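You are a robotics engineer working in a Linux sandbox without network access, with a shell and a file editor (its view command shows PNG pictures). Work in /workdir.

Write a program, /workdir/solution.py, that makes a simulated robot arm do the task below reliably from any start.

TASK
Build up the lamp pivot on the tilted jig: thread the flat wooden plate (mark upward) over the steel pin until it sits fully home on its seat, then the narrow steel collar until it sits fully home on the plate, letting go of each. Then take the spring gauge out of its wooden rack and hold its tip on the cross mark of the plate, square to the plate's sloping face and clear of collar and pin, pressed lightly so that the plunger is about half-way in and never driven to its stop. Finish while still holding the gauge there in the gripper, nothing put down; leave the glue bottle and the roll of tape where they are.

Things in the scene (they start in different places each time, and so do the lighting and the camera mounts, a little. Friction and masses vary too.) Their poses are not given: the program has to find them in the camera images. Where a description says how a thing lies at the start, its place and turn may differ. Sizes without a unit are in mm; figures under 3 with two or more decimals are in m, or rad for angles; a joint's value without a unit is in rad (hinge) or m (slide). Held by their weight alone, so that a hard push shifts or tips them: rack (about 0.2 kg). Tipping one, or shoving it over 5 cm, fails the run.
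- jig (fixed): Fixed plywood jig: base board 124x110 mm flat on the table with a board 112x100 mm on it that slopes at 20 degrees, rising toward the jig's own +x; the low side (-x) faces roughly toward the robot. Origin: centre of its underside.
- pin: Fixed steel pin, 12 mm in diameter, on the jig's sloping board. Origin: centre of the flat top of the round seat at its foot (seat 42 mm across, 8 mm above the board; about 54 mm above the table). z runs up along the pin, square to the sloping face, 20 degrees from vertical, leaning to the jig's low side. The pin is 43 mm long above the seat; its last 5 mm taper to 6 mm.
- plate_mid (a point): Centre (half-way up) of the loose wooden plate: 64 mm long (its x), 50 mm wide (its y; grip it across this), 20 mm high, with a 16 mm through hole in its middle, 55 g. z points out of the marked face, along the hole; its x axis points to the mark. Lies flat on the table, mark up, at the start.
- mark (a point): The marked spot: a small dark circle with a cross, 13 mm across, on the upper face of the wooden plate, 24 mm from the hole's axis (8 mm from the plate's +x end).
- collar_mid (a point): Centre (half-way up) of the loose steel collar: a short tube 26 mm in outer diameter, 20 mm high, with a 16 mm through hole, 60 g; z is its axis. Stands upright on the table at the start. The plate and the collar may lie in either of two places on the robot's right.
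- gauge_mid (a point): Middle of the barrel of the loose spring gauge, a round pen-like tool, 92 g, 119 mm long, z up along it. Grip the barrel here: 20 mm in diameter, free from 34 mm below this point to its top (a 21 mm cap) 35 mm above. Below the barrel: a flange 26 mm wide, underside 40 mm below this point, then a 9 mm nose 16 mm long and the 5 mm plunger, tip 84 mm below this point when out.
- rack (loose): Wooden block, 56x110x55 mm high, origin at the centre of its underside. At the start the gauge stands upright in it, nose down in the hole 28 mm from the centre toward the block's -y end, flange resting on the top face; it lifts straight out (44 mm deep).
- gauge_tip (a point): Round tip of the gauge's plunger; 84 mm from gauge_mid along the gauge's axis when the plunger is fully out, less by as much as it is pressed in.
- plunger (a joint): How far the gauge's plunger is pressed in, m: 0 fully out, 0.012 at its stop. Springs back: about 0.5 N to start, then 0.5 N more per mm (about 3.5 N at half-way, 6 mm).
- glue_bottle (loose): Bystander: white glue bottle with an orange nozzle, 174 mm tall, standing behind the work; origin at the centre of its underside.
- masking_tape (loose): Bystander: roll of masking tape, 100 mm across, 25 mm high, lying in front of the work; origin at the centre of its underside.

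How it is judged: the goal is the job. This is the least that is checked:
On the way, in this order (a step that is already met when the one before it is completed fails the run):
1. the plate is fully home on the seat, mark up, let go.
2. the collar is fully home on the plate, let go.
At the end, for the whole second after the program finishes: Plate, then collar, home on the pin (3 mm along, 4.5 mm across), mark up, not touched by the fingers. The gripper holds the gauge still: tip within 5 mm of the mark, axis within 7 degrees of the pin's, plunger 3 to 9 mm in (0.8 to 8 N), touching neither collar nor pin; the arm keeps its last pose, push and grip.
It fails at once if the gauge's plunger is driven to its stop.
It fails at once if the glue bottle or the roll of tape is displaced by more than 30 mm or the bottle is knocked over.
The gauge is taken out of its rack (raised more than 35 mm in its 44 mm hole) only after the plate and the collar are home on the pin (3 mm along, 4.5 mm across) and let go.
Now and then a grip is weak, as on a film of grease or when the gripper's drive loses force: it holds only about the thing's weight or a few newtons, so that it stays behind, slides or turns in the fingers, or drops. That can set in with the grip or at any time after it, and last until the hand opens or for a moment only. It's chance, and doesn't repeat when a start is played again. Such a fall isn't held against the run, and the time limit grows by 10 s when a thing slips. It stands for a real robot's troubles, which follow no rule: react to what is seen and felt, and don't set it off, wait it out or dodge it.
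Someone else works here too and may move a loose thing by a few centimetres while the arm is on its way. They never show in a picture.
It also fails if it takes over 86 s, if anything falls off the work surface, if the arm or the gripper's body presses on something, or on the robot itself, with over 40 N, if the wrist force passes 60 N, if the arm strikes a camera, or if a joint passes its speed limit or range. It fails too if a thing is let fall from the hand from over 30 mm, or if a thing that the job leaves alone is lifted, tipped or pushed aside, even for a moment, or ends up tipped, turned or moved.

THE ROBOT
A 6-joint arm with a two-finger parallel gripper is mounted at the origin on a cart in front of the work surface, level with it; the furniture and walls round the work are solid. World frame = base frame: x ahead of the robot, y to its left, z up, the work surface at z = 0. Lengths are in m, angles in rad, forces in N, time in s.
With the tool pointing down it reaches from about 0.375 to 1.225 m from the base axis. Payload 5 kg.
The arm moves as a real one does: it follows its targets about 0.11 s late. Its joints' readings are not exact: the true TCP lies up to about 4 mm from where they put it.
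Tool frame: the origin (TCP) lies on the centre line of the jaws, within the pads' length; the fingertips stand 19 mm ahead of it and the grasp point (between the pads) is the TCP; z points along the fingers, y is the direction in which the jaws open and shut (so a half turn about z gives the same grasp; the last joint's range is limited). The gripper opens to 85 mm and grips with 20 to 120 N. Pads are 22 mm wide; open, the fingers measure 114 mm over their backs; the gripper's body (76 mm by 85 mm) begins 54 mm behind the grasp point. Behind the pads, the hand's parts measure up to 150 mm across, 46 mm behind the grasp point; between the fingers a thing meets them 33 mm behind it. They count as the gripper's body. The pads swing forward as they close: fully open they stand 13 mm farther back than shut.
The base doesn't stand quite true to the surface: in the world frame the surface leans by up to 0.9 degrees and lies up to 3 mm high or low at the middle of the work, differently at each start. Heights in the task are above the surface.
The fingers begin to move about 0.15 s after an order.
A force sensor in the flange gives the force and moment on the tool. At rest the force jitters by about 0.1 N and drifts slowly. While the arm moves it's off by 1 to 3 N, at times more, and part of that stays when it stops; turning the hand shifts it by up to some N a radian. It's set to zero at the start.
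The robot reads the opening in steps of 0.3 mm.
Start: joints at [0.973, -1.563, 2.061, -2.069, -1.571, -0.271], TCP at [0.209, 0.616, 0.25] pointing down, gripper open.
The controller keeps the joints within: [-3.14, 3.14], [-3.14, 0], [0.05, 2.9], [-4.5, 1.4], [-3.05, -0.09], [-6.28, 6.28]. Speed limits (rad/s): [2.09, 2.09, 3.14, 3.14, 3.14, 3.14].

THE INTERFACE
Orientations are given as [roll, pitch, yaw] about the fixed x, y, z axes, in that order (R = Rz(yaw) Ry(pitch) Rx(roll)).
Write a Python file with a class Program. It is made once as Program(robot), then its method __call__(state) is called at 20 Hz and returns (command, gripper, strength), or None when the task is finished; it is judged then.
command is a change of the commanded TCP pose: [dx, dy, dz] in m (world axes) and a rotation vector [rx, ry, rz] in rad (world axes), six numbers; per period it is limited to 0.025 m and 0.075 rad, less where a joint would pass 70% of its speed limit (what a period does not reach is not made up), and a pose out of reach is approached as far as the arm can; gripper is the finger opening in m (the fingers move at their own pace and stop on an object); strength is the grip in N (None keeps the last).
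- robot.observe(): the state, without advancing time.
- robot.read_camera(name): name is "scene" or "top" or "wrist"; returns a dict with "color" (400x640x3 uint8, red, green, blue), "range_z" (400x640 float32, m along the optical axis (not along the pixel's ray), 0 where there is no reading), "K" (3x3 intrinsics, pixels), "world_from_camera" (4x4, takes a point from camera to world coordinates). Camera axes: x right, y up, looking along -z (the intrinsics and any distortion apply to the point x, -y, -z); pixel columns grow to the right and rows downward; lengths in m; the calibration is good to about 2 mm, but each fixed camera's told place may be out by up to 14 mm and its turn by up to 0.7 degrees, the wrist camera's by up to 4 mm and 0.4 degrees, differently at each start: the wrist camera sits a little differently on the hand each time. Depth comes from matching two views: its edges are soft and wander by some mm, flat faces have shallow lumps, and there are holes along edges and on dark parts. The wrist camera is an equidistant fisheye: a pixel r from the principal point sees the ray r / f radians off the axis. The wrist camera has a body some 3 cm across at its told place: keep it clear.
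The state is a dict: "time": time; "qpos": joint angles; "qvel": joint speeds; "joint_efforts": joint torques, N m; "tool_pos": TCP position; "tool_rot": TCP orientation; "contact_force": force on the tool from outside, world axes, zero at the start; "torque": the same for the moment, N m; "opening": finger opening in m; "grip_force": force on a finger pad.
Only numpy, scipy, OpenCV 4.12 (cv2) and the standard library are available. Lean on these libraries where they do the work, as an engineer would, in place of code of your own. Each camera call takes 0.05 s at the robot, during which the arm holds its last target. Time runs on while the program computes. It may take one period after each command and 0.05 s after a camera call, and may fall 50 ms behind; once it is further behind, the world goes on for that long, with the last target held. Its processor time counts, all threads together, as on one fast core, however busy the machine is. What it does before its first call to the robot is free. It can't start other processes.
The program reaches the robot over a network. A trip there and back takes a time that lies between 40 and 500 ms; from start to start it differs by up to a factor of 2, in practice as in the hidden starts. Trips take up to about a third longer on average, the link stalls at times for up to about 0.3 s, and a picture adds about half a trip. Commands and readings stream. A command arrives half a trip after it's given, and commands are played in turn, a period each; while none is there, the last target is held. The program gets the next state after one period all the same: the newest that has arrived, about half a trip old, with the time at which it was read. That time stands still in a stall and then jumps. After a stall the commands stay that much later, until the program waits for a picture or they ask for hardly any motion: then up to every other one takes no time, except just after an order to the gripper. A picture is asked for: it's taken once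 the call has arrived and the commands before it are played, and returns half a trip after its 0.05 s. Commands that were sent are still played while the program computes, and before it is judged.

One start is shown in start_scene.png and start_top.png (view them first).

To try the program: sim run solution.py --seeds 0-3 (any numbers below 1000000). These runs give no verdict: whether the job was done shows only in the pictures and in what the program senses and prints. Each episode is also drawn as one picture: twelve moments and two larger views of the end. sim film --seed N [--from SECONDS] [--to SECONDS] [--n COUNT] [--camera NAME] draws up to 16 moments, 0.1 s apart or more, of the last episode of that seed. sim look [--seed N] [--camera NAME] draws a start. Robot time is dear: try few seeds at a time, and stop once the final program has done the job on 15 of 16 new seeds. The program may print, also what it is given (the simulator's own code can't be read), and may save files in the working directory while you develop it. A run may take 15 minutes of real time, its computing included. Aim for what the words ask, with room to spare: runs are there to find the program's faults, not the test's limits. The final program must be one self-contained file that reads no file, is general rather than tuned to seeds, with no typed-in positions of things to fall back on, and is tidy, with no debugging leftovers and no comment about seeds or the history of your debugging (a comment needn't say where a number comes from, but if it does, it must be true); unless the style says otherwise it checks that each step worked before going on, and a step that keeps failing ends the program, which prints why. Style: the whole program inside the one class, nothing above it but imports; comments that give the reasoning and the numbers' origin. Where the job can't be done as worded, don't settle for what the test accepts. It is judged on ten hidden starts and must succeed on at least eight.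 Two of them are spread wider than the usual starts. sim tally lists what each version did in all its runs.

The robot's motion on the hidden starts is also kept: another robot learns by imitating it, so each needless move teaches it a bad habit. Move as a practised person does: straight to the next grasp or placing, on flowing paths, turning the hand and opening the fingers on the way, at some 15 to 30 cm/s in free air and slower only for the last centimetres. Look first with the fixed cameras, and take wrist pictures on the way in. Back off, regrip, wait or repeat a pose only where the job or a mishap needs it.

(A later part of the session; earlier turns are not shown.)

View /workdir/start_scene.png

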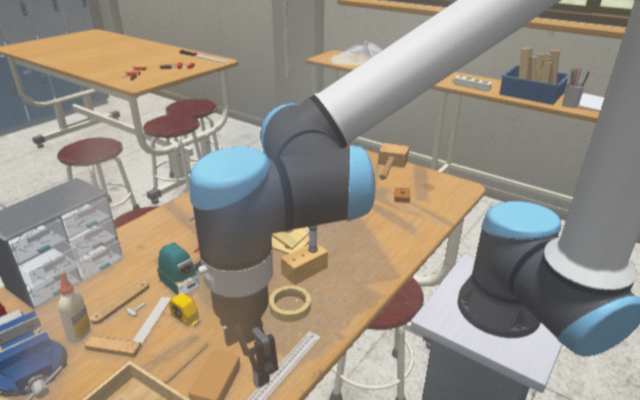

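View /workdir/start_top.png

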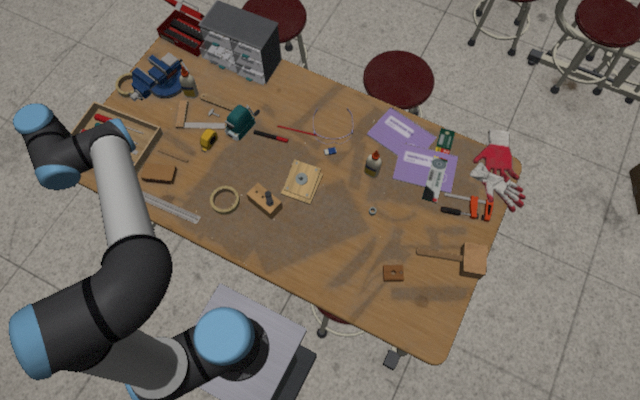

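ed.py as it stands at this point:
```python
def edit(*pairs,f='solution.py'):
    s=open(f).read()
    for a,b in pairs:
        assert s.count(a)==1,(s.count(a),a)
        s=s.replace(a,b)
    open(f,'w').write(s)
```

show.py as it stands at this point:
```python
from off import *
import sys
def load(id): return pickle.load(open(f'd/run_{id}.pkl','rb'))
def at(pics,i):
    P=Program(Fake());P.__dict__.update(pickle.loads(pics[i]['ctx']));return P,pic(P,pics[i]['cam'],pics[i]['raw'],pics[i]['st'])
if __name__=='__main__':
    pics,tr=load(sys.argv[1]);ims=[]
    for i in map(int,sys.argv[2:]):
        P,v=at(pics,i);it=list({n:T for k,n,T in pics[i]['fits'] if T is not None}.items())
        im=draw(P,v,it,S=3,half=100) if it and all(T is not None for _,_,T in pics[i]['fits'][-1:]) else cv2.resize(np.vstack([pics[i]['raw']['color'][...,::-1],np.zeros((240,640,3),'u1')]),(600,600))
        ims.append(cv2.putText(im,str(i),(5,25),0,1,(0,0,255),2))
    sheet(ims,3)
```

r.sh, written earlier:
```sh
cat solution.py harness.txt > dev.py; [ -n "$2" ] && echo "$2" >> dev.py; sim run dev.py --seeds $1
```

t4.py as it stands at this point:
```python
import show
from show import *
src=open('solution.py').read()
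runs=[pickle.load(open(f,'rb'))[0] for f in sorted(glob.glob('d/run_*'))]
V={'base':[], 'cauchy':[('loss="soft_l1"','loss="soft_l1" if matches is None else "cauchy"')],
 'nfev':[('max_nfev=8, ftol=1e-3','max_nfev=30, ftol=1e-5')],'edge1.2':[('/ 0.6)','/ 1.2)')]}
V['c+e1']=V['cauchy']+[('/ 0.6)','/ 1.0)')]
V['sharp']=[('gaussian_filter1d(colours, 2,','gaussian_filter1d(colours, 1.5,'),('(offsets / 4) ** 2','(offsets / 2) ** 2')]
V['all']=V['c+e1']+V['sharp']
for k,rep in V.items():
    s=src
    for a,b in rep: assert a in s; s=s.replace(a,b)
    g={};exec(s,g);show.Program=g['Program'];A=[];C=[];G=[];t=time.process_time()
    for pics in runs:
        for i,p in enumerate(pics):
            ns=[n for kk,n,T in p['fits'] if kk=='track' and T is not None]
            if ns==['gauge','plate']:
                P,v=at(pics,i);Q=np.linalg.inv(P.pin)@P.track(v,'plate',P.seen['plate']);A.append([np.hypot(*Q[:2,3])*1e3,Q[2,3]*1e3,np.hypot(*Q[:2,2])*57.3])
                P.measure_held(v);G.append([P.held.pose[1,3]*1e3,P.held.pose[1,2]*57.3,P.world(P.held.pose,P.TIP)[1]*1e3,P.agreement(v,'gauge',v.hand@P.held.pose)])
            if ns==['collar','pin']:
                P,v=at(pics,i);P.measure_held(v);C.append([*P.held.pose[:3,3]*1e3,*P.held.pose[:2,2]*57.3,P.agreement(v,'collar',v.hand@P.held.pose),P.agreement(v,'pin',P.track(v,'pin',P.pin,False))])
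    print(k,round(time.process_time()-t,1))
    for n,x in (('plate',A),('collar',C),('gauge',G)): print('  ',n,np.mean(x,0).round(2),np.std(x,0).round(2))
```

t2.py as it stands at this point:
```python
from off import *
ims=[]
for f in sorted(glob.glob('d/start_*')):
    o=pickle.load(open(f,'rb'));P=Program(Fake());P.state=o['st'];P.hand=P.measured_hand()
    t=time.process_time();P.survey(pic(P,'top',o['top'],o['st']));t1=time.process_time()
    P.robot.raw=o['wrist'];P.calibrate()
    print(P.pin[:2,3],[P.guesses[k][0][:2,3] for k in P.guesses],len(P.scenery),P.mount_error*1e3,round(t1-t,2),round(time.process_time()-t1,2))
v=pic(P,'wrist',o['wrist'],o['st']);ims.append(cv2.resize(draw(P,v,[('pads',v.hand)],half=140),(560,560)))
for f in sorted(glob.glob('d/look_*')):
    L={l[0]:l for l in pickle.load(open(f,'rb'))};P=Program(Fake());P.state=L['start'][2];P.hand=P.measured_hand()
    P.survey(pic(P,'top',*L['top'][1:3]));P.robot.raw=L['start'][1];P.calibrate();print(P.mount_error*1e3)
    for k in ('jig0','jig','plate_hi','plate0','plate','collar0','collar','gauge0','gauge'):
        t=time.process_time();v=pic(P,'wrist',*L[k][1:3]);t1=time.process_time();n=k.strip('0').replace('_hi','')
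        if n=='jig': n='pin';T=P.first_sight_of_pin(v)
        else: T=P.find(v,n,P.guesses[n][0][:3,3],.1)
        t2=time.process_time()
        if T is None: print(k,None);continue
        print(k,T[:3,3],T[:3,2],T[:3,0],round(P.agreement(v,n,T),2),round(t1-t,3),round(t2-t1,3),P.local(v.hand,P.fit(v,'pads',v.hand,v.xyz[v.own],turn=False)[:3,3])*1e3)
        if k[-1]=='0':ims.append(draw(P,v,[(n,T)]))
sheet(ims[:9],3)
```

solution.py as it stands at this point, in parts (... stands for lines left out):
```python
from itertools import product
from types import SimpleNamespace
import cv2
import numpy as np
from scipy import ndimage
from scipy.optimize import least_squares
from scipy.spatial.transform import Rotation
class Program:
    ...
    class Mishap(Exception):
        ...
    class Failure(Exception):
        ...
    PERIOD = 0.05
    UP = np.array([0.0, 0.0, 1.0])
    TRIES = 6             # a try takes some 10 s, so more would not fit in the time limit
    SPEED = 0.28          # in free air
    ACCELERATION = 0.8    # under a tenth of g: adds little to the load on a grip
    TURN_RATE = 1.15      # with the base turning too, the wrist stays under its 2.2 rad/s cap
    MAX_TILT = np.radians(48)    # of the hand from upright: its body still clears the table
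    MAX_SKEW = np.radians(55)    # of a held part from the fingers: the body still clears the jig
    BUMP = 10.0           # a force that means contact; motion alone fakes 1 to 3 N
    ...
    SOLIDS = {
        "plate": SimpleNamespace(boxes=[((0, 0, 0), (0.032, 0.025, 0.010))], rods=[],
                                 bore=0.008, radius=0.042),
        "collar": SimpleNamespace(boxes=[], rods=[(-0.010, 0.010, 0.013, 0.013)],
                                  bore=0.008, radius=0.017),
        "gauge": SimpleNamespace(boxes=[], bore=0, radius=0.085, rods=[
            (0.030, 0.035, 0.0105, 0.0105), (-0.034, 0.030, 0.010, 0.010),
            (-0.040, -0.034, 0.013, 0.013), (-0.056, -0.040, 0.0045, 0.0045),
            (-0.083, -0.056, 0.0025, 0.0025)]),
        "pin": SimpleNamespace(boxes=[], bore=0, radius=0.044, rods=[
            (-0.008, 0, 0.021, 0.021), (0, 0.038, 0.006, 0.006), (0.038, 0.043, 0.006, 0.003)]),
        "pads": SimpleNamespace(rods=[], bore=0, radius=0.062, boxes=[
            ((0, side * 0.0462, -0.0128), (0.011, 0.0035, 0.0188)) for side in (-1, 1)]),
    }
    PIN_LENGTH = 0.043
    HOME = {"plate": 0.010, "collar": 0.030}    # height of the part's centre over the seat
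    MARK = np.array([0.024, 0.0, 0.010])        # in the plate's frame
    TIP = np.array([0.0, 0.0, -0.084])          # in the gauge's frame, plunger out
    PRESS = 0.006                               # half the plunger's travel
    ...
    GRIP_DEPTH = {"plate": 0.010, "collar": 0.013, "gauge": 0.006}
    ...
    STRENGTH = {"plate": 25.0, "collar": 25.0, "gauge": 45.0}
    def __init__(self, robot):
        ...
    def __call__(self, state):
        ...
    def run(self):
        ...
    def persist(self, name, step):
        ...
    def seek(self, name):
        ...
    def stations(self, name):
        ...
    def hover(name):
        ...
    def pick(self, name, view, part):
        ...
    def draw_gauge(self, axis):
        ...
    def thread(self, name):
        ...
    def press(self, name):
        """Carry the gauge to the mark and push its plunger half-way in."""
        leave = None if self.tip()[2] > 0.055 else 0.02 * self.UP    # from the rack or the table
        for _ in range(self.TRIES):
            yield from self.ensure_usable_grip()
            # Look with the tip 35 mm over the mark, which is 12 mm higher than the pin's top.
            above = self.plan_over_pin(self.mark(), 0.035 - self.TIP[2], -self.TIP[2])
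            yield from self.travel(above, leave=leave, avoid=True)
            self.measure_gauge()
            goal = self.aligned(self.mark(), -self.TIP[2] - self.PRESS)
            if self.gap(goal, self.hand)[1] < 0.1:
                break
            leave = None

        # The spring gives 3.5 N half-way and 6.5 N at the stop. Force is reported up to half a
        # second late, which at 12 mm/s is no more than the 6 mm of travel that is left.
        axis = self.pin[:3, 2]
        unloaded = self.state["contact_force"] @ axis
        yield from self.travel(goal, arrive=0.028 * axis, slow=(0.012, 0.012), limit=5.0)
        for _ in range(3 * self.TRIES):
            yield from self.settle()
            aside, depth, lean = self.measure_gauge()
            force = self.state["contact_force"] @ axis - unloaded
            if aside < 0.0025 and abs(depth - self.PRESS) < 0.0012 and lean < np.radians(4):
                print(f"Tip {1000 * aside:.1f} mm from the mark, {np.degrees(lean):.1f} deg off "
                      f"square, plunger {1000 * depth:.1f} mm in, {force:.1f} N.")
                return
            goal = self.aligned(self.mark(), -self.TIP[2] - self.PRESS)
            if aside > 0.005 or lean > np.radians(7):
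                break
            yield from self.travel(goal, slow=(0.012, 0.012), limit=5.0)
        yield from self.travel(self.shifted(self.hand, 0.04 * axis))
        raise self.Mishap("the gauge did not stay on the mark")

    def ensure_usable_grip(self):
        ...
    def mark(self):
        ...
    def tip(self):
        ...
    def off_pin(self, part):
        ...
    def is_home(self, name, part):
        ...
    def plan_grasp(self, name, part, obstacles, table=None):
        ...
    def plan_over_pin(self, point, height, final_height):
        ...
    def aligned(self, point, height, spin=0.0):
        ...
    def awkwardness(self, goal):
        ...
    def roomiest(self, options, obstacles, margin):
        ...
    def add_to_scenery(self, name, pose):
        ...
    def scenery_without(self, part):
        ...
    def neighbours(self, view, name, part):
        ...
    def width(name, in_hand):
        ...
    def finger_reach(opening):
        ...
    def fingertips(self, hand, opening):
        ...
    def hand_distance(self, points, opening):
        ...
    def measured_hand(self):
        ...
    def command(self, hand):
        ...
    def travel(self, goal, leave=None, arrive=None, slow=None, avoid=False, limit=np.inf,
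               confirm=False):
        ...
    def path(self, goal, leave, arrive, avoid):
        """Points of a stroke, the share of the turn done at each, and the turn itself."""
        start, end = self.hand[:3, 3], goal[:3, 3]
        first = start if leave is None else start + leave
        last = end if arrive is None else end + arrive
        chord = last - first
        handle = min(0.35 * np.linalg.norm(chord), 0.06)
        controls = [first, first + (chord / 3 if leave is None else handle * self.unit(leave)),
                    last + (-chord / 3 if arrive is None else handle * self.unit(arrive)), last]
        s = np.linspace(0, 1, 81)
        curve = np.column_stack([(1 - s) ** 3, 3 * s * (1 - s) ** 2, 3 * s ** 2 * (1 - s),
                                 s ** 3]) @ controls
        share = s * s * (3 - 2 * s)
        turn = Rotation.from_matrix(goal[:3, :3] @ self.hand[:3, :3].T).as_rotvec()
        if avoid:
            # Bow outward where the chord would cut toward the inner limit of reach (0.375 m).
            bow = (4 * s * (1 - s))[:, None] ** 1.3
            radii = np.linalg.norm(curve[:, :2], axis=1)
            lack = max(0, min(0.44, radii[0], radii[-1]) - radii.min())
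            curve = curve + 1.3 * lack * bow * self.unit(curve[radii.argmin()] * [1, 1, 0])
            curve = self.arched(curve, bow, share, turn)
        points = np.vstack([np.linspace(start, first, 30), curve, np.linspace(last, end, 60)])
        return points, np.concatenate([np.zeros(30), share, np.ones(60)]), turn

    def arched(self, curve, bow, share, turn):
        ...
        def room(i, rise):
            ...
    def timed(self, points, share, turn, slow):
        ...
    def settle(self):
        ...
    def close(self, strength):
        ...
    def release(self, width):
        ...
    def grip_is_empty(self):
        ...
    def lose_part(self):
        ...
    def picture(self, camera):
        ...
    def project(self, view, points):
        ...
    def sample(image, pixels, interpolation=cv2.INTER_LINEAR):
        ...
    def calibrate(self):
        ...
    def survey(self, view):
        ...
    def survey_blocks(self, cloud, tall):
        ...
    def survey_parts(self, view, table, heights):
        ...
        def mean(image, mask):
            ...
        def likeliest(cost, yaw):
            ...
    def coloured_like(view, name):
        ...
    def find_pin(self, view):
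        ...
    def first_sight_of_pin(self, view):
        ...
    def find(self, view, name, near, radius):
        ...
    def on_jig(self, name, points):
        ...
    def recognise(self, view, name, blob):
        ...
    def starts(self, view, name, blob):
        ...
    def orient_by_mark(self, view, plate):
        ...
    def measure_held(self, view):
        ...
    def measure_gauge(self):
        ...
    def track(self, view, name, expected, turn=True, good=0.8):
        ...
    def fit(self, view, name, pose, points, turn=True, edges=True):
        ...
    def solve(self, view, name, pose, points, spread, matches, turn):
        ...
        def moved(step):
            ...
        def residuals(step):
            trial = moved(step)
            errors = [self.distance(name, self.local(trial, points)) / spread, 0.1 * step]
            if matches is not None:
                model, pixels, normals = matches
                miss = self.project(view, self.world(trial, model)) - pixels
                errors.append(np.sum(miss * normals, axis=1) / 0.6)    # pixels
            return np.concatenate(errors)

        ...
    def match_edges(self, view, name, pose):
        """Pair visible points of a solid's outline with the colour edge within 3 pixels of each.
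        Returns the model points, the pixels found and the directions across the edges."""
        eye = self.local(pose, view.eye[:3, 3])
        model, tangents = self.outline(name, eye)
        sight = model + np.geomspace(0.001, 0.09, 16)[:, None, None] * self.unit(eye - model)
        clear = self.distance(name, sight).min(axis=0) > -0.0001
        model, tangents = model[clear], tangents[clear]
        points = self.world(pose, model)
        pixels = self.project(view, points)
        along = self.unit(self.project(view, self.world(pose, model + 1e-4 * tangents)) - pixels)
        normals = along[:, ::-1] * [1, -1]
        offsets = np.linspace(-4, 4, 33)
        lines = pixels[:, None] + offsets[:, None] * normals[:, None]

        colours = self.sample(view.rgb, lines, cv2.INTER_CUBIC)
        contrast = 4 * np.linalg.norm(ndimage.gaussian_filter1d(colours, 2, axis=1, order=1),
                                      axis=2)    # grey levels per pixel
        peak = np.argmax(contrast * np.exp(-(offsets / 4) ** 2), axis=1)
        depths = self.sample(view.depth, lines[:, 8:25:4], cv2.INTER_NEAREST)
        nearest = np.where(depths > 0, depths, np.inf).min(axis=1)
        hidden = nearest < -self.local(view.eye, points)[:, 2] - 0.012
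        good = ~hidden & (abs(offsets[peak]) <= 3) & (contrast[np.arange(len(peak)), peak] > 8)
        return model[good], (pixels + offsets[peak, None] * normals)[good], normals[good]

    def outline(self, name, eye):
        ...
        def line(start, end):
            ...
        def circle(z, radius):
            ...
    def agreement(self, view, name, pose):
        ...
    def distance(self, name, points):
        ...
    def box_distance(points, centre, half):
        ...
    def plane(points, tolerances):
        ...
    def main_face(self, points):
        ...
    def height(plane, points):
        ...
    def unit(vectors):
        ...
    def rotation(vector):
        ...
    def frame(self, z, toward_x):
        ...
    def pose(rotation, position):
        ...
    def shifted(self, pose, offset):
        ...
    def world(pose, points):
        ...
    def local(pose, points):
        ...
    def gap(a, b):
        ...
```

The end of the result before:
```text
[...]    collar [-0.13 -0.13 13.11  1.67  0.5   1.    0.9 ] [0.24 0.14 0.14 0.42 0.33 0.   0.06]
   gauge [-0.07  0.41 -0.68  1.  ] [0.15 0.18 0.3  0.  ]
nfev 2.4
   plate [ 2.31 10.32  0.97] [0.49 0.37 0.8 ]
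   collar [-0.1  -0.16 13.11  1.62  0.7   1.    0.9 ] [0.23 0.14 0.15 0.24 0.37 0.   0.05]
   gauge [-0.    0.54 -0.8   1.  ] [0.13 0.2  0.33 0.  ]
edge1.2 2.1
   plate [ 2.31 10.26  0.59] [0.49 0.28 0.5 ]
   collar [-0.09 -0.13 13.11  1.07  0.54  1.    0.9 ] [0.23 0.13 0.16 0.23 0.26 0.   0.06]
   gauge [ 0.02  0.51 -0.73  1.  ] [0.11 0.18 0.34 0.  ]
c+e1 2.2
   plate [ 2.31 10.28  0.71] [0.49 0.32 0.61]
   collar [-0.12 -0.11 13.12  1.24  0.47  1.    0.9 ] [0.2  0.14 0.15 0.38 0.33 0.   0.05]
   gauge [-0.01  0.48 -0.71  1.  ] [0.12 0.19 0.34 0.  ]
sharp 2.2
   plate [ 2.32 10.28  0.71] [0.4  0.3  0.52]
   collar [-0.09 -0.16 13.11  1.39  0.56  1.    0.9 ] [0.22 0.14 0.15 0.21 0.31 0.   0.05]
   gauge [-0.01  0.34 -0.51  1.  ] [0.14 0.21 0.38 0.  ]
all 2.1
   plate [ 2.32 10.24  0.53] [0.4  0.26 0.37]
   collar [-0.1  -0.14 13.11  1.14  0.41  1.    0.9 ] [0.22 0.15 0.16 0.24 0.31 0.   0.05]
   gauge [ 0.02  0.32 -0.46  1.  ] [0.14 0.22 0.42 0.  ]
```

```bash
cd /workdir; python3 - <<'E'
from ed import edit
edit(('/ 0.6)    # pixels','/ 1.2)    # blur, in pixels'),('gaussian_filter1d(colours, 2,','gaussian_filter1d(colours, 1.5,'),('(offsets / 4) ** 2','(offsets / 2.5) ** 2'))
edit(("elif VERB or len(s.pics)-1 not in {'plate':(2,3,4,10,11),'pin':(3,6),'collar':(5,6,7),'gauge':(8,9,10,11)}[name]:","elif (VERB and name!='pin') or (kind=='find' and name in s.strayed):"),
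("if T is None: print(","if T is None: name=='pin' and not s.held or print("),
("    def save(s):\n","    def save(s):\n        print('pics',len(s.pics),'path %.2f'%np.linalg.norm(np.diff(np.array(s.tr)[:,4:7],axis=0),axis=1).sum())\n"),
("        if not s.tr:","        if st['time']>84: o=None\n        if not s.tr:"),f='harness.txt')
E
sh r.sh 2,4,6,7,10-13 VERB=0
```

```text
seed 2: ran (26.87 s, 0.58 s of it while the program computed)
  peaks (forces smoothed over 0.04 s; joint_speed as a share of its limit): {'wrist_N': 6.18, 'joint_speed': 0.34}; upsets: ['plate was moved 19 mm at 4.2 s']
  printed:
    id 75594
    Tip 0.4 mm from the mark, 0.2 deg off square, plunger 5.8 mm in, 3.5 N.
    Done: plate and collar are home and the gauge is held on the mark.
    pics 12 path 2.90
seed 4: ran (31.6 s, 0.58 s of it while the program computed)
  peaks (forces smoothed over 0.04 s; joint_speed as a share of its limit): {'wrist_N': 5.72, 'joint_speed': 0.33}
  printed:
    id 86456
      6.02 weak True 11.3 [ 642.3 -195.9   19.9]
      6.62 weak False 0.0 [ 635.8 -179.4   67.4]
    6.9 s: the plate slipped out of the fingers.
      7.1 #3 find plate hand [ 6.3 21.6 67.5] [  1.8   3.  -57.2] pin [  61.4 -193.9  -69.6] [20.5  0.2]
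      8.97 weak True 11.6 [ 642.4 -194.6   19.7]
      13.07 weak False 7.0 [598.6  17.4  72.1]
      26.16 weak True 8.9 [506.5 303.2 174.7]
      26.68 weak False 46.8 [530.7 176.5 197.8]
    Tip 0.4 mm from the mark, 0.3 deg off square, plunger 5.8 mm in, 6.1 N.
    Done: plate and collar are home and the gauge is held on the mark.
    pics 14 path 3.27
seed 6: ran (26.87 s, 0.61 s of it while the program computed)
  peaks (forces smoothed over 0.04 s; joint_speed as a share of its limit): {'wrist_N': 6.71, 'joint_speed': 0.3}
  printed:
    id 49477
    Tip 0.8 mm from the mark, 0.3 deg off square, plunger 5.8 mm in, 4.3 N.
    Done: plate and collar are home and the gauge is held on the mark.
    pics 12 path 2.96
seed 7: ran (26.22 s, 0.57 s of it while the program computed)
  peaks (forces smoothed over 0.04 s; joint_speed as a share of its limit): {'wrist_N': 5.9, 'joint_speed': 0.3}
  printed:
    id 91347
    Tip 0.8 mm from the mark, 0.3 deg off square, plunger 5.9 mm in, 4.0 N.
    Done: plate and collar are home and the gauge is held on the mark.
    pics 12 path 2.94
seed 10: ran (27.72 s, 0.44 s of it while the program computed)
  peaks (forces smoothed over 0.04 s; joint_speed as a share of its limit): {'wrist_N': 5.76, 'joint_speed': 0.31}
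  printed:
    id 55536
    Tip 0.7 mm from the mark, 0.3 deg off square, plunger 6.2 mm in, 3.4 N.
    Done: plate and collar are home and the gauge is held on the mark.
    pics 12 path 3.10
seed 11: ran (33.36 s, 0.45 s of it while the program computed)
  peaks (forces smoothed over 0.04 s; joint_speed as a share of its limit): {'wrist_N': 7.23, 'joint_speed': 0.46}
  printed:
    id 86227
      22.18 weak True 8.2 [530.9 298.5  94.5]
      24.03 weak False 6.5 [530.8 298.7 110.6]
    25.0 s: the grip on the gauge was weak, so it was put back.
      25.4 #10 find gauge hand [-0.4 -0.5 76.2] [ -0.3   0.  -57.3] pin [-12.7 368.7  48.2] [19.8  0.3]
    Tip 0.1 mm from the mark, 0.2 deg off square, plunger 6.1 mm in, 2.9 N.
    Done: plate and collar are home and the gauge is held on the mark.
    pics 14 path 3.40
seed 12: ran (26.98 s, 0.61 s of it while the program computed)
  peaks (forces smoothed over 0.04 s; joint_speed as a share of its limit): {'wrist_N': 7.41, 'joint_speed': 0.54}
  printed:
    id 10679
    Tip 0.9 mm from the mark, 0.4 deg off square, plunger 6.1 mm in, 3.4 N.
    Done: plate and collar are home and the gauge is held on the mark.
    pics 12 path 2.68
seed 13: ran (27.35 s, 0.53 s of it while the program computed)
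  peaks (forces smoothed over 0.04 s; joint_speed as a share of its limit): {'wrist_N': 6.19, 'joint_speed': 0.3}; upsets: ['plate was moved 32 mm at 3.5 s']
  printed:
    id 67892
      8.62 weak True 10.6 [573.3  36.4 112.7]
      9.55 weak False 5.5 [586.9  34.3  73. ]
    Tip 0.6 mm from the mark, 0.2 deg off square, plunger 6.1 mm in, 3.6 N.
    Done: plate and collar are home and the gauge is held on the mark.
    pics 12 path 2.91
seed 2 drawn, picture: /workdir/pics/film_29_2.png
seed 4 drawn, picture: /workdir/pics/film_29_4.png
seed 6 drawn, picture: /workdir/pics/film_29_6.png
seed 7 drawn, picture: /workdir/pics/film_29_7.png
seed 10 drawn, picture: /workdir/pics/film_29_10.png
seed 11 drawn, picture: /workdir/pics/film_29_11.png
seed 12 drawn, picture: /workdir/pics/film_29_12.png
seed 13 drawn, picture: /workdir/pics/film_29_13.png
8 run
```

```bash
cd /workdir; cat > plot.py <<'E'
from show import *
ims=[]
for id in sys.argv[1:]:
    pics,tr=load(id);P,_=at(pics,len(pics)-1);ax=P.pin[:3,2]
    x=tr[-70:];d=6-(x[:,1:4]-tr[-1,4:7])@ax*1e3;f=x[:,7:10]@ax;ok=(np.linalg.norm(x[:,1:4]-tr[-1,4:7],axis=1)<.043)
    print(id,[round(float(f[ok&(d>a)&(d<=b)].mean()-f[ok&(d>-5)&(d<0)].mean()),1) for a,b in((-40,-30),(-30,-5),(0,2),(2,4),(4,5.5),(5.5,8))],'q6',tr[:,17].min().round(2),tr[:,17].max().round(2))
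    im=np.full((800,500,3),255,'u1');pl=lambda a,b,c:cv2.polylines(im,[np.int32(np.c_[a,b])],0,c,1,cv2.LINE_AA)
    for p in P.scenery: cv2.circle(im,(int((.65-p[1])*450),int((.85-p[0])*450)),1,(180,180,180)); abs(p[0]-.57)<.15 and cv2.circle(im,(int((.65-p[1])*450),int(560-p[2]*900)),1,(180,180,180))
    pl((.65-tr[:,2])*450,(.85-tr[:,1])*450,(255,0,0));pl((.65-tr[:,2])*450,560-tr[:,3]*900,(0,0,255))
    _,u=np.unique(tr[:,0],return_index=True);t=tr[u]
    pl(t[1:,0]/t[-1,0]*500,790-600*np.linalg.norm(np.diff(t[:,1:4],axis=0),axis=1)/np.diff(t[:,0]),(0,120,0));pl(t[:,0]/t[-1,0]*500,640-30*t[:,17],(200,0,200))
    ims.append(im)
sheet(ims,4)
E
python3 plot.py 75594 86456 49477 91347 55536 86227 10679 67892
```

View /workdir/o0.png

```text
75594 [0.5, -0.5, 0.4, 1.7, 2.4, 2.4] q6 -2.29 -0.27
86456 [-1.7, -1.8, 1.9, 2.2, 3.0, 3.4] q6 -2.65 -0.27
49477 [0.1, -0.5, 0.7, 1.6, 2.8, 3.3] q6 -2.69 -0.27
91347 [0.4, -0.4, 1.0, 2.3, 3.0, 3.1] q6 -2.56 -0.27
55536 [0.4, -0.0, 0.7, 2.2, 2.8, 3.7] q6 -2.58 -0.27
86227 [0.3, 0.0, 1.0, 2.2, 2.9, 3.0] q6 -2.75 -0.27
10679 [-0.4, -0.1, 0.8, 1.5, 2.0, 2.7] q6 -2.27 -0.27
67892 [0.2, -0.1, 0.9, 1.9, 2.6, 3.5] q6 -2.46 -0.27
```

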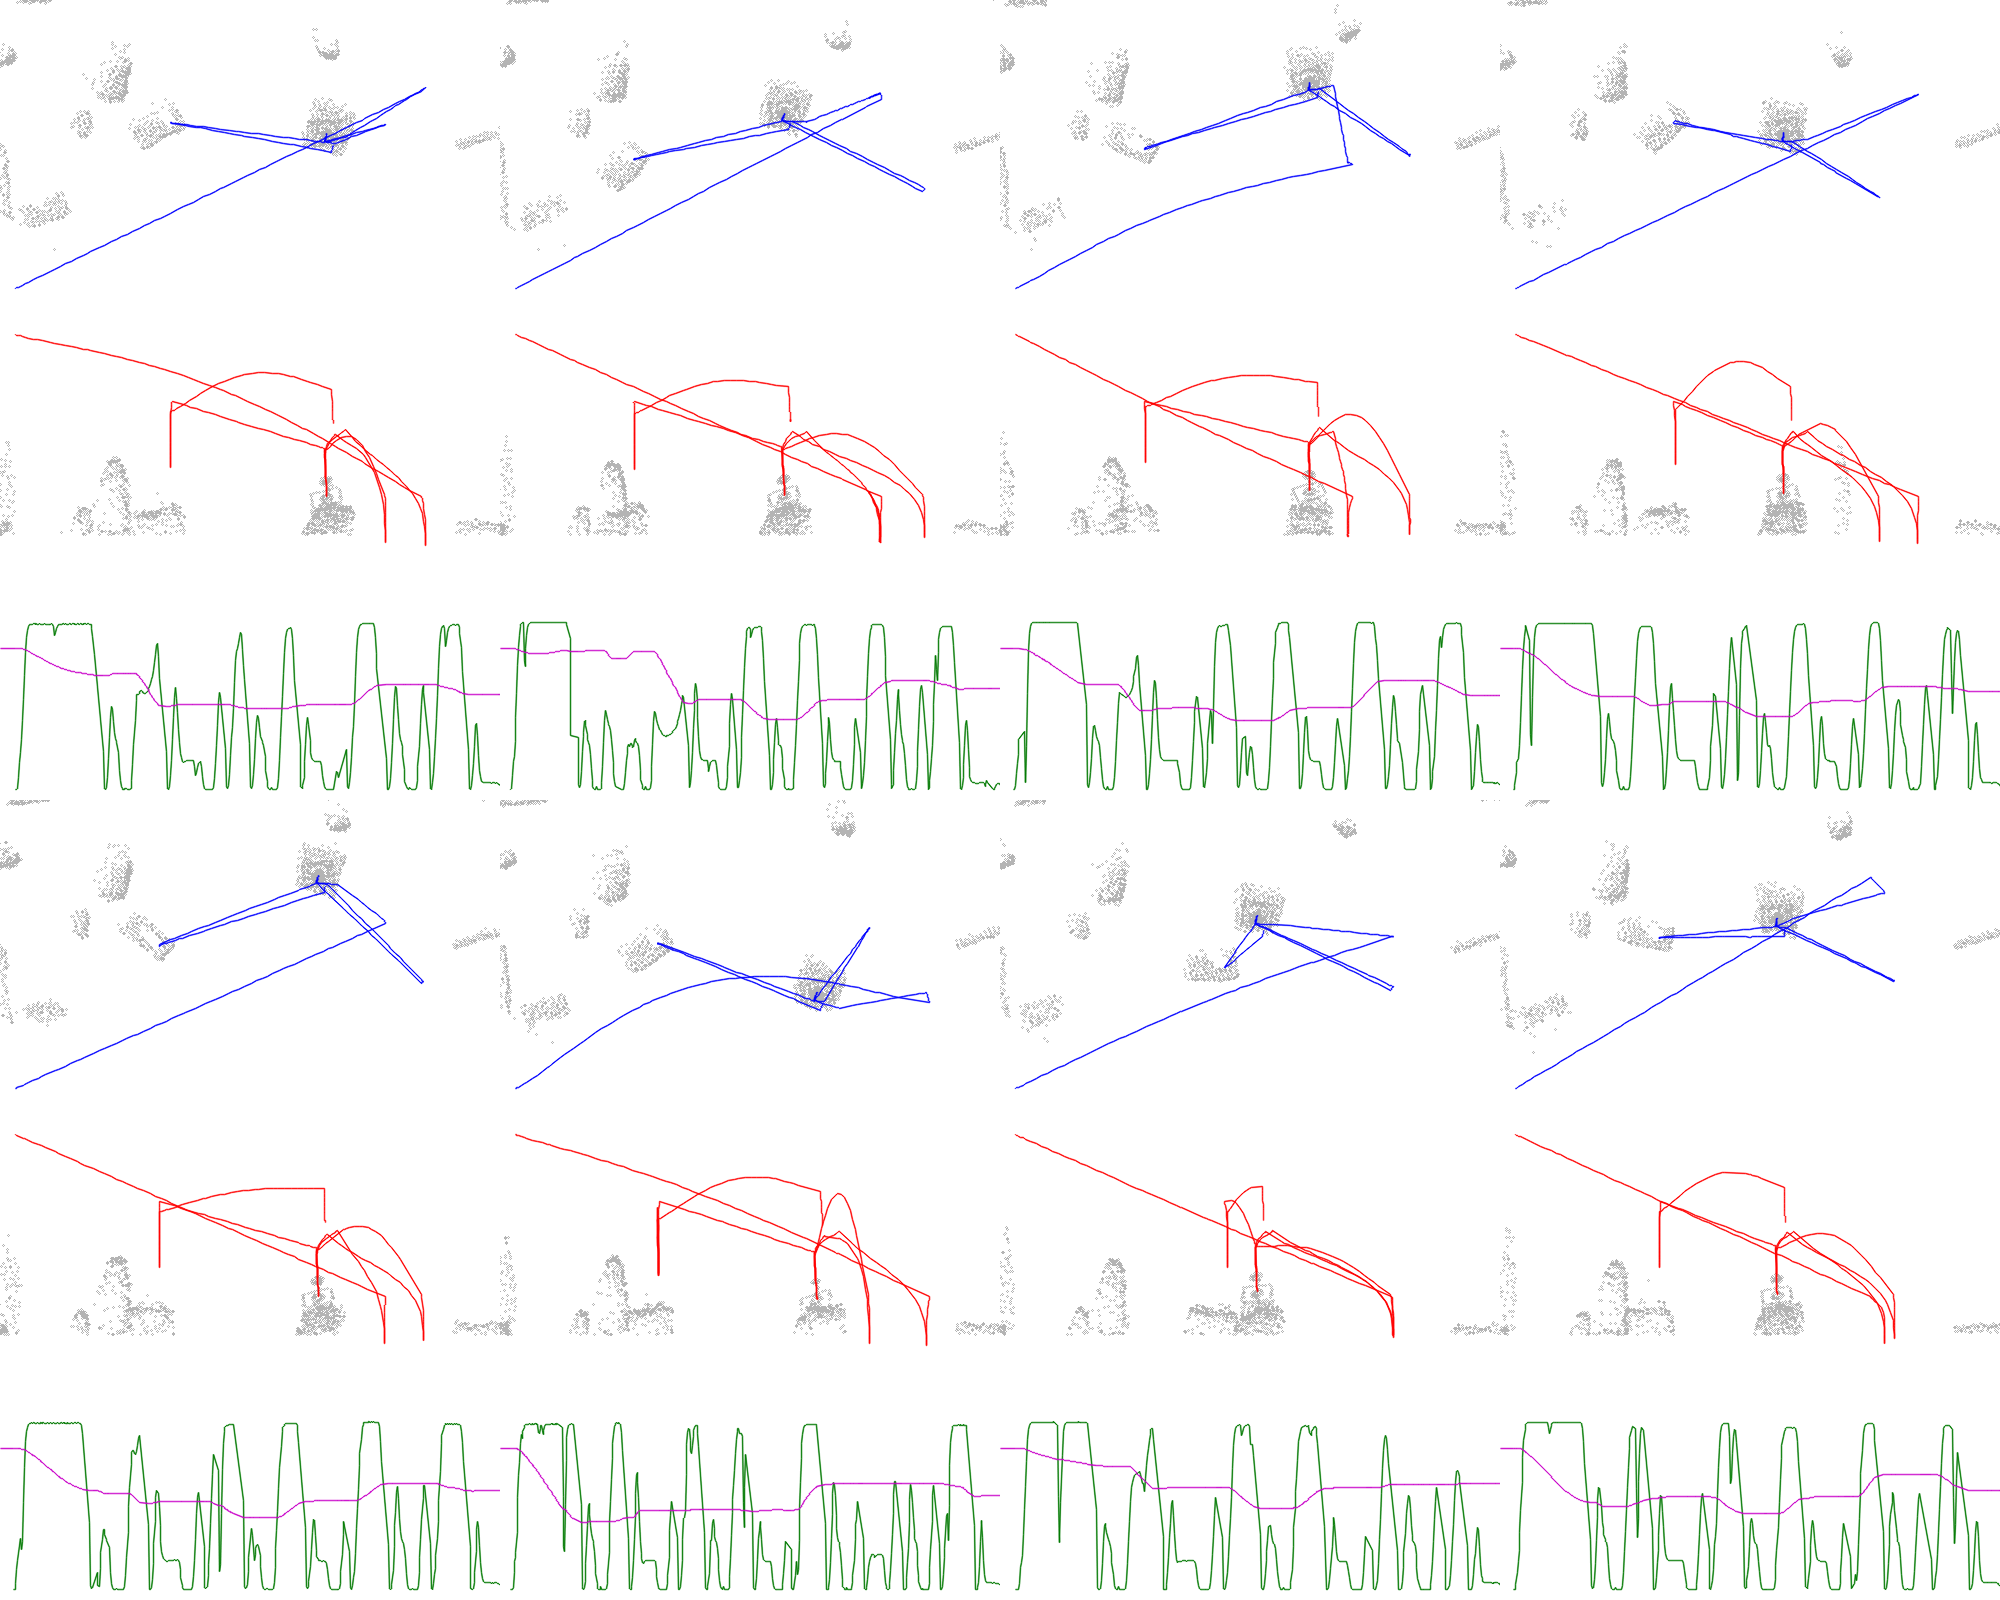

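```bash
cd /workdir; python3 - <<'E'
from ed import edit
edit(("""        unloaded = self.state["contact_force"] @ axis
""",""),("""            force = self.state["contact_force"] @ axis - unloaded
""",""),(" mm in, {force:.1f} N."," mm in."),
("min(0.44, radii[0]","min(0.42, radii[0]"),
("""        controls = [first, first + (chord / 3 if leave is None else handle * self.unit(leave)),
                    last + (-chord / 3 if arrive is None else handle * self.unit(arrive)), last]
""","""        # Unless told otherwise, a carry is a parabola that is level at its higher end.
        lift = abs(chord[2]) * self.UP * avoid
        out = (lift + chord) / 3 if leave is None else handle * self.unit(leave)
        back = (lift - chord) / 3 if arrive is None else handle * self.unit(arrive)
        controls = [first, first + out, last + back, last]
"""))
E
cat >> harness.txt <<'E'
def drops(D):
    done={}
    def f(s,st,o):
        if s.held and s.held.name in D:
            n=s.held.name
            if n not in done and np.linalg.norm(s.hand[:2,3]-s.pin[:2,3])<D[n]: done[n]=5;print('  INJECT',n,st['time'])
            if done.get(n,0)>0: done[n]-=1;return o[0],s.held.width+.010,o[2]
        return o
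    return f
E
sh r.sh 14-15 "VERB=0;INJECT=drops(dict(plate=.14,collar=.15,gauge=.2))"
```

```text
seed 14: ran (45.53 s, 1.83 s of it while the program computed)
  peaks (forces smoothed over 0.04 s; joint_speed as a share of its limit): {'wrist_N': 7.14, 'joint_speed': 0.39}
  printed:
    id 83913
      INJECT plate 6.7
      7.04 weak True 5.1 [ 568.8 -136.1  125. ]
      7.8 #3 track plate NONE
      7.8 #3 track plate NONE
    7.8 s: the plate cannot be made out between the fingers.
      7.40 weak False 0.0 [ 657.5 -107.8  143. ]
    8.1 s: the plate slipped out of the fingers.
      8.3 #4 find plate hand [  69.3 -110.5   88.9] [ -3.8   9.2 -56.4] pin [-98.  -30.4  -3.8] [ 9.8 -0. ]
      9.6 #5 find plate hand [-0.8 -0.9 66.3] [  0.2  -0.  -57.3] pin [-98.4 -30.   -3.8] [9.6 0.1]
      INJECT collar 18.4167
      18.81 weak True 0.0 [ 659.5 -205.6   83.4]
      19.5 #9 track collar NONE
      19.5 #9 track collar NONE
    19.5 s: the collar cannot be made out between the fingers.
      19.14 weak False 0.0 [ 663.7 -137.4  133.4]
    19.8 s: the collar slipped out of the fingers.
      20.1 #10 find collar NONE
      21.4 #11 find collar hand [-79.6 -45.1 188.7] [ -0.5   1.3 -57.3] pin [ -40.7 -114.3  -31.9] [19.6  0. ]
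      22.7 #12 find collar hand [-1.6  1.6 67.4] [  0.1  -0.1 -57.3] pin [ -39.7 -114.4  -32. ] [19.6  0. ]
      INJECT gauge 32.4167
      32.77 weak True 0.0 [539.7  59.1 190.4]
      33.36 weak False 0.0 [626.4 -74.  199. ]
    33.7 s: the gauge slipped out of the fingers.
      34.0 #17 find gauge hand [172.1   8.2 193.8] [-31.2  44.4  18.6] pin [ 11.9 154.9 -53.1] [ 45.5 -29.5]
      37.2 #18 find gauge hand [-7.2 -1.3 88. ] [-40.6   0.5 -40.4] pin [ 14.6 152.  -52.8] [ 45.7 -29.3]
    Tip 0.2 mm from the mark, 0.0 deg off square, plunger 5.7 mm in.
    Done: plate and collar are home and the gauge is held on the mark.
    pics 21 path 4.03
seed 15: ran (41.8 s, 1.6 s of it while the program computed)
  peaks (forces smoothed over 0.04 s; joint_speed as a share of its limit): {'wrist_N': 39.49, 'joint_speed': 0.43}
  printed:
    id 19195
      INJECT plate 7.4167
      8.4 #3 track plate NONE
      8.4 #3 track plate NONE
    8.4 s: the plate cannot be made out between the fingers.
    8.7 s: the plate slipped out of the fingers.
      9.1 #4 find plate hand [-27.6 -90.4 116.6] [ -7.2  18.6 -53.7] pin [-54.7 -92.7 -27.3] [19.4 -0.6]
      10.5 #5 find plate hand [ 2.6 -0.5 62.9] [ -0.1   0.5 -57.3] pin [-54.9 -92.8 -27.1] [19.7 -0.7]
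      18.4 #9 find collar hand [-3.2 -0.1 66.2] [  0.1  -0.2 -57.3] pin [  33.3 -116.   -56.6] [19.3 -0.6]
      INJECT collar 19.725
      20.03 weak True 0.0 [ 586.9 -147.    25. ]
      20.64 weak False 0.0 [572.9 -82.5 133. ]
    20.9 s: the collar slipped out of the fingers.
      21.1 #10 find collar NONE
      22.2 #11 find collar hand [-63.8 -31.5 190.5] [ -1.5   0.6 -57.3] pin [  25.3 -119.8  -55.4] [19.4 -0.6]
      23.5 #12 find collar hand [-1.1  1.8 68. ] [  0.   -0.1 -57.3] pin [  25.5 -119.2  -55.3] [19.3 -0.6]
      26.1 #13 track collar NONE
    27.4 s: the collar caught on the pin.
      28.2 #14 track collar NONE
      29.1 #15 track collar NONE
    30.5 s: the collar caught on the pin.
      31.3 #16 track collar NONE
    32.9 s: the collar caught on the pin.
      33.7 #17 track collar NONE
    36.5 s: the collar caught on the pin.
      37.7 #18 track collar NONE
    40.4 s: the collar caught on the pin.
    Stopped: the collar went wrong 6 times.
    pics 19 path 3.38
seed 14 drawn, picture: /workdir/pics/film_31_14.png
seed 15 drawn, picture: /workdir/pics/film_31_15.png
2 run
```

```bash
cd /workdir; python3 show.py 19195 8 12 13 14 15 16; python3 - <<'E'
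from show import *
np.set_printoptions(precision=1)
pics,tr=load('19195')
for i in range(7,19):
    P,v=at(pics,i)
    for k,n,T in pics[i]['fits']:
        if T is not None: H=np.linalg.inv(v.hand)@T;print(i,pics[i]['st']['time'],k,n,H[:3,3]*1e3,H[:3,2]*57.3,P.local(P.pin,T[:3,3])*1e3,round(P.agreement(v,n,T),2),pics[i]['st']['opening'],v.hand[:3,0])
x=tr[(tr[:,0]>23.5)&(tr[:,0]<28.2)][::3];print(np.c_[x[:,0],x[:,1:4]*1e3,x[:,7:10],x[:,10]*1e3,x[:,11]])
E
```

View /workdir/o0.png

View /workdir/pics/film_31_14.png

```text
7 16.1167 track plate [ 0.6 -9.3 59.6] [  0.2  -0.1 -57.3] [-2.6 -0.5  9.9] 1.0 0.065552 [ 0.   1.  -0.1]
8 17.2417 find collar [-4.9  7.3 68.1] [ -0.7   0.4 -57.3] [  30.9 -113.8  -55.9] 0.87 0.054128 [ 0.  1. -0.]
9 18.3583 find collar [-3.2 -0.1 66.2] [  0.1  -0.2 -57.3] [  33.3 -116.   -56.6] 0.89 0.054128 [-0.5  0.9  0. ]
10 21.15 track pin [37.  10.9 90.8] [  3.8  -3.  -57.1] [ 2.6 -2.9  0.4] 0.96 0.034544 [-0.5  0.9 -0.2]
11 22.2167 find collar [-63.8 -31.5 190.5] [ -1.5   0.6 -57.3] [  25.3 -119.8  -55.4] 0.83 0.052224 [-0.5  0.9 -0. ]
12 23.4667 track pin [110.4  62.8  25.8] [ 14.8 -12.5 -53.9] [ 1.4  0.2 -0.4] 0.83 0.054128 [-0.5  0.9  0. ]
12 23.4667 find collar [-1.1  1.8 68. ] [  0.   -0.1 -57.3] [  26.9 -119.   -55.8] 0.9 0.054128 [-0.5  0.9  0. ]
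13 26.1167 track collar [ 3.  -1.8 12.9] [ -0.5  -8.2 -56.7] [ 17.7 -21.   77.4] 0.72 0.024208 [-0.4  0.9 -0.2]
13 26.1167 track pin [31.4  1.1 90.6] [  0.2  -0.2 -57.3] [-2.   0.  -0.1] 0.95 0.024208 [-0.4  0.9 -0.2]
14 28.225 track collar [ 4.5 -5.   5.7] [-12.3  -0.2 -56. ] [ 12.9 -13.2  87.3] 0.83 0.024208 [-0.4  0.9 -0.3]
14 28.225 track pin [23.2  8.5 90.5] [ -0.5  -8.2 -56.7] [ 0.3 -0.3  1.3] 0.88 0.024208 [-0.4  0.9 -0.3]
15 29.15 track collar [ 4.6 -5.1  6.4] [-12.8   1.5 -55.8] [ 17.8 -17.   78.3] 0.83 0.024208 [-0.4  0.8 -0.4]
15 29.15 track pin [45.4 -3.6 79.3] [-11.3  -0.9 -56.2] [-0.8  0.6 -1.3] 0.92 0.024208 [-0.4  0.8 -0.4]
16 31.3 track collar [ 5.4 -5.   6.7] [-23.    3.  -52.4] [ 15.3 -13.   80. ] 0.85 0.024208 [-0.3  0.8 -0.4]
16 31.3 track pin [42.7 -8.3 80.5] [-12.8   1.5 -55.8] [-0.1 -0.3 -0.4] 0.86 0.024208 [-0.3  0.8 -0.4]
17 33.7 track collar [ 3.4 -5.2  3.5] [-32.1  -0.8 -47.5] [ 15.8 -14.3  84.2] 0.85 0.024208 [-0.3  0.8 -0.6]
17 33.7 track pin [57.2 -9.7 72.1] [-23.    3.  -52.4] [-0.3  0.2 -0.4] 0.88 0.024208 [-0.3  0.8 -0.6]
18 37.6583 track collar [ 3.3 -5.1  1.4] [-38.7  -3.7 -42.1] [ 13.5 -15.5  82.5] 0.89 0.024208 [-0.1  0.7 -0.7]
18 37.6583 track pin [67.9 -4.6 57.3] [-32.1  -0.8 -47.5] [-0.8  1.3 -0. ] 0.92 0.024208 [-0.1  0.7 -0.7]
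[[  23.6  579.6 -152.    71.7   -2.4    0.1    0.6   54.1    0. ]
 [  23.7  579.8 -152.1   71.3   -2.9   -0.3    2.1   54.1    0. ]
 [  23.9  580.6 -152.    64.5   -2.9   -0.3    1.4   54.1    0. ]
 [  24.   581.3 -151.6   47.6   -2.3   -0.2    0.7   54.1    0. ]
 [  24.2  581.4 -151.5   33.9   -2.1   -1.1    0.7   54.1    0. ]
 [  24.3  581.3 -151.3   24.2   -3.4   -0.     0.3   54.1    0. ]
 [  24.5  581.3 -151.3   22.    -2.6    0.2    0.6   50.6    0. ]
 [  24.6  581.4 -151.3   21.8   -2.1    0.5    1.2   28.3    0.2]
 [  24.8  581.5 -151.4   22.    -2.9    0.5    3.1   23.9   27.6]
 [  24.9  581.5 -151.4   22.    -3.1    0.     2.9   23.9   27.6]
 [  25.1  581.3 -151.3   22.6   -3.2    0.1   -1.3   23.9   27.4]
 [  25.2  581.1 -151.    35.5   -2.     0.4   -1.5   23.9   27.4]
 [  25.4  580.6 -145.3   64.2   -2.7   -2.    -0.3   23.9   27.3]
 [  25.5  578.2 -127.    99.1   -2.6   -0.8    0.6   23.9   27.3]
 [  25.7  574.   -99.6  125.9   -3.5   -2.8   -2.1   24.2   25.6]
 [  25.8  568.9  -68.2  141.4   -2.9    0.3   -0.    24.2   25.5]
 [  26.3  563.5  -36.   144.5   -2.7   -0.3   -1.4   24.2   25.5]
 [  26.5  563.5  -35.3  143.8   -2.4   -1.6   -0.4   24.2   25.5]
 [  26.6  561.5  -27.5  136.6   -2.8   -0.7   -0.9   24.2   25.5]
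 [  26.8  560.4  -18.8  127.2   -2.3    1.2   -0.2   24.2   25.5]
 [  26.9  562.1  -17.   118.6   -2.8    0.4   -0.8   24.2   25.5]
 [  27.1  565.4  -17.7  112.2    1.1   18.    16.2   24.2   27.7]
 [  27.2  567.6  -17.7  108.1   21.2   19.7   -3.    24.2   28.5]
 [  27.4  563.9  -17.5  114.5   -2.3   -0.1   -1.6   24.2   26.8]
 [  27.5  559.9  -16.2  124.7   -2.7    0.5   -1.3   24.2   26.8]
 [  27.7  558.1  -15.6  131.1   -3.2   -0.1   -2.2   24.2   26.8]
 [  27.8  558.   -16.   141.    -2.7    0.    -0.5   24.2   26.8]]
```

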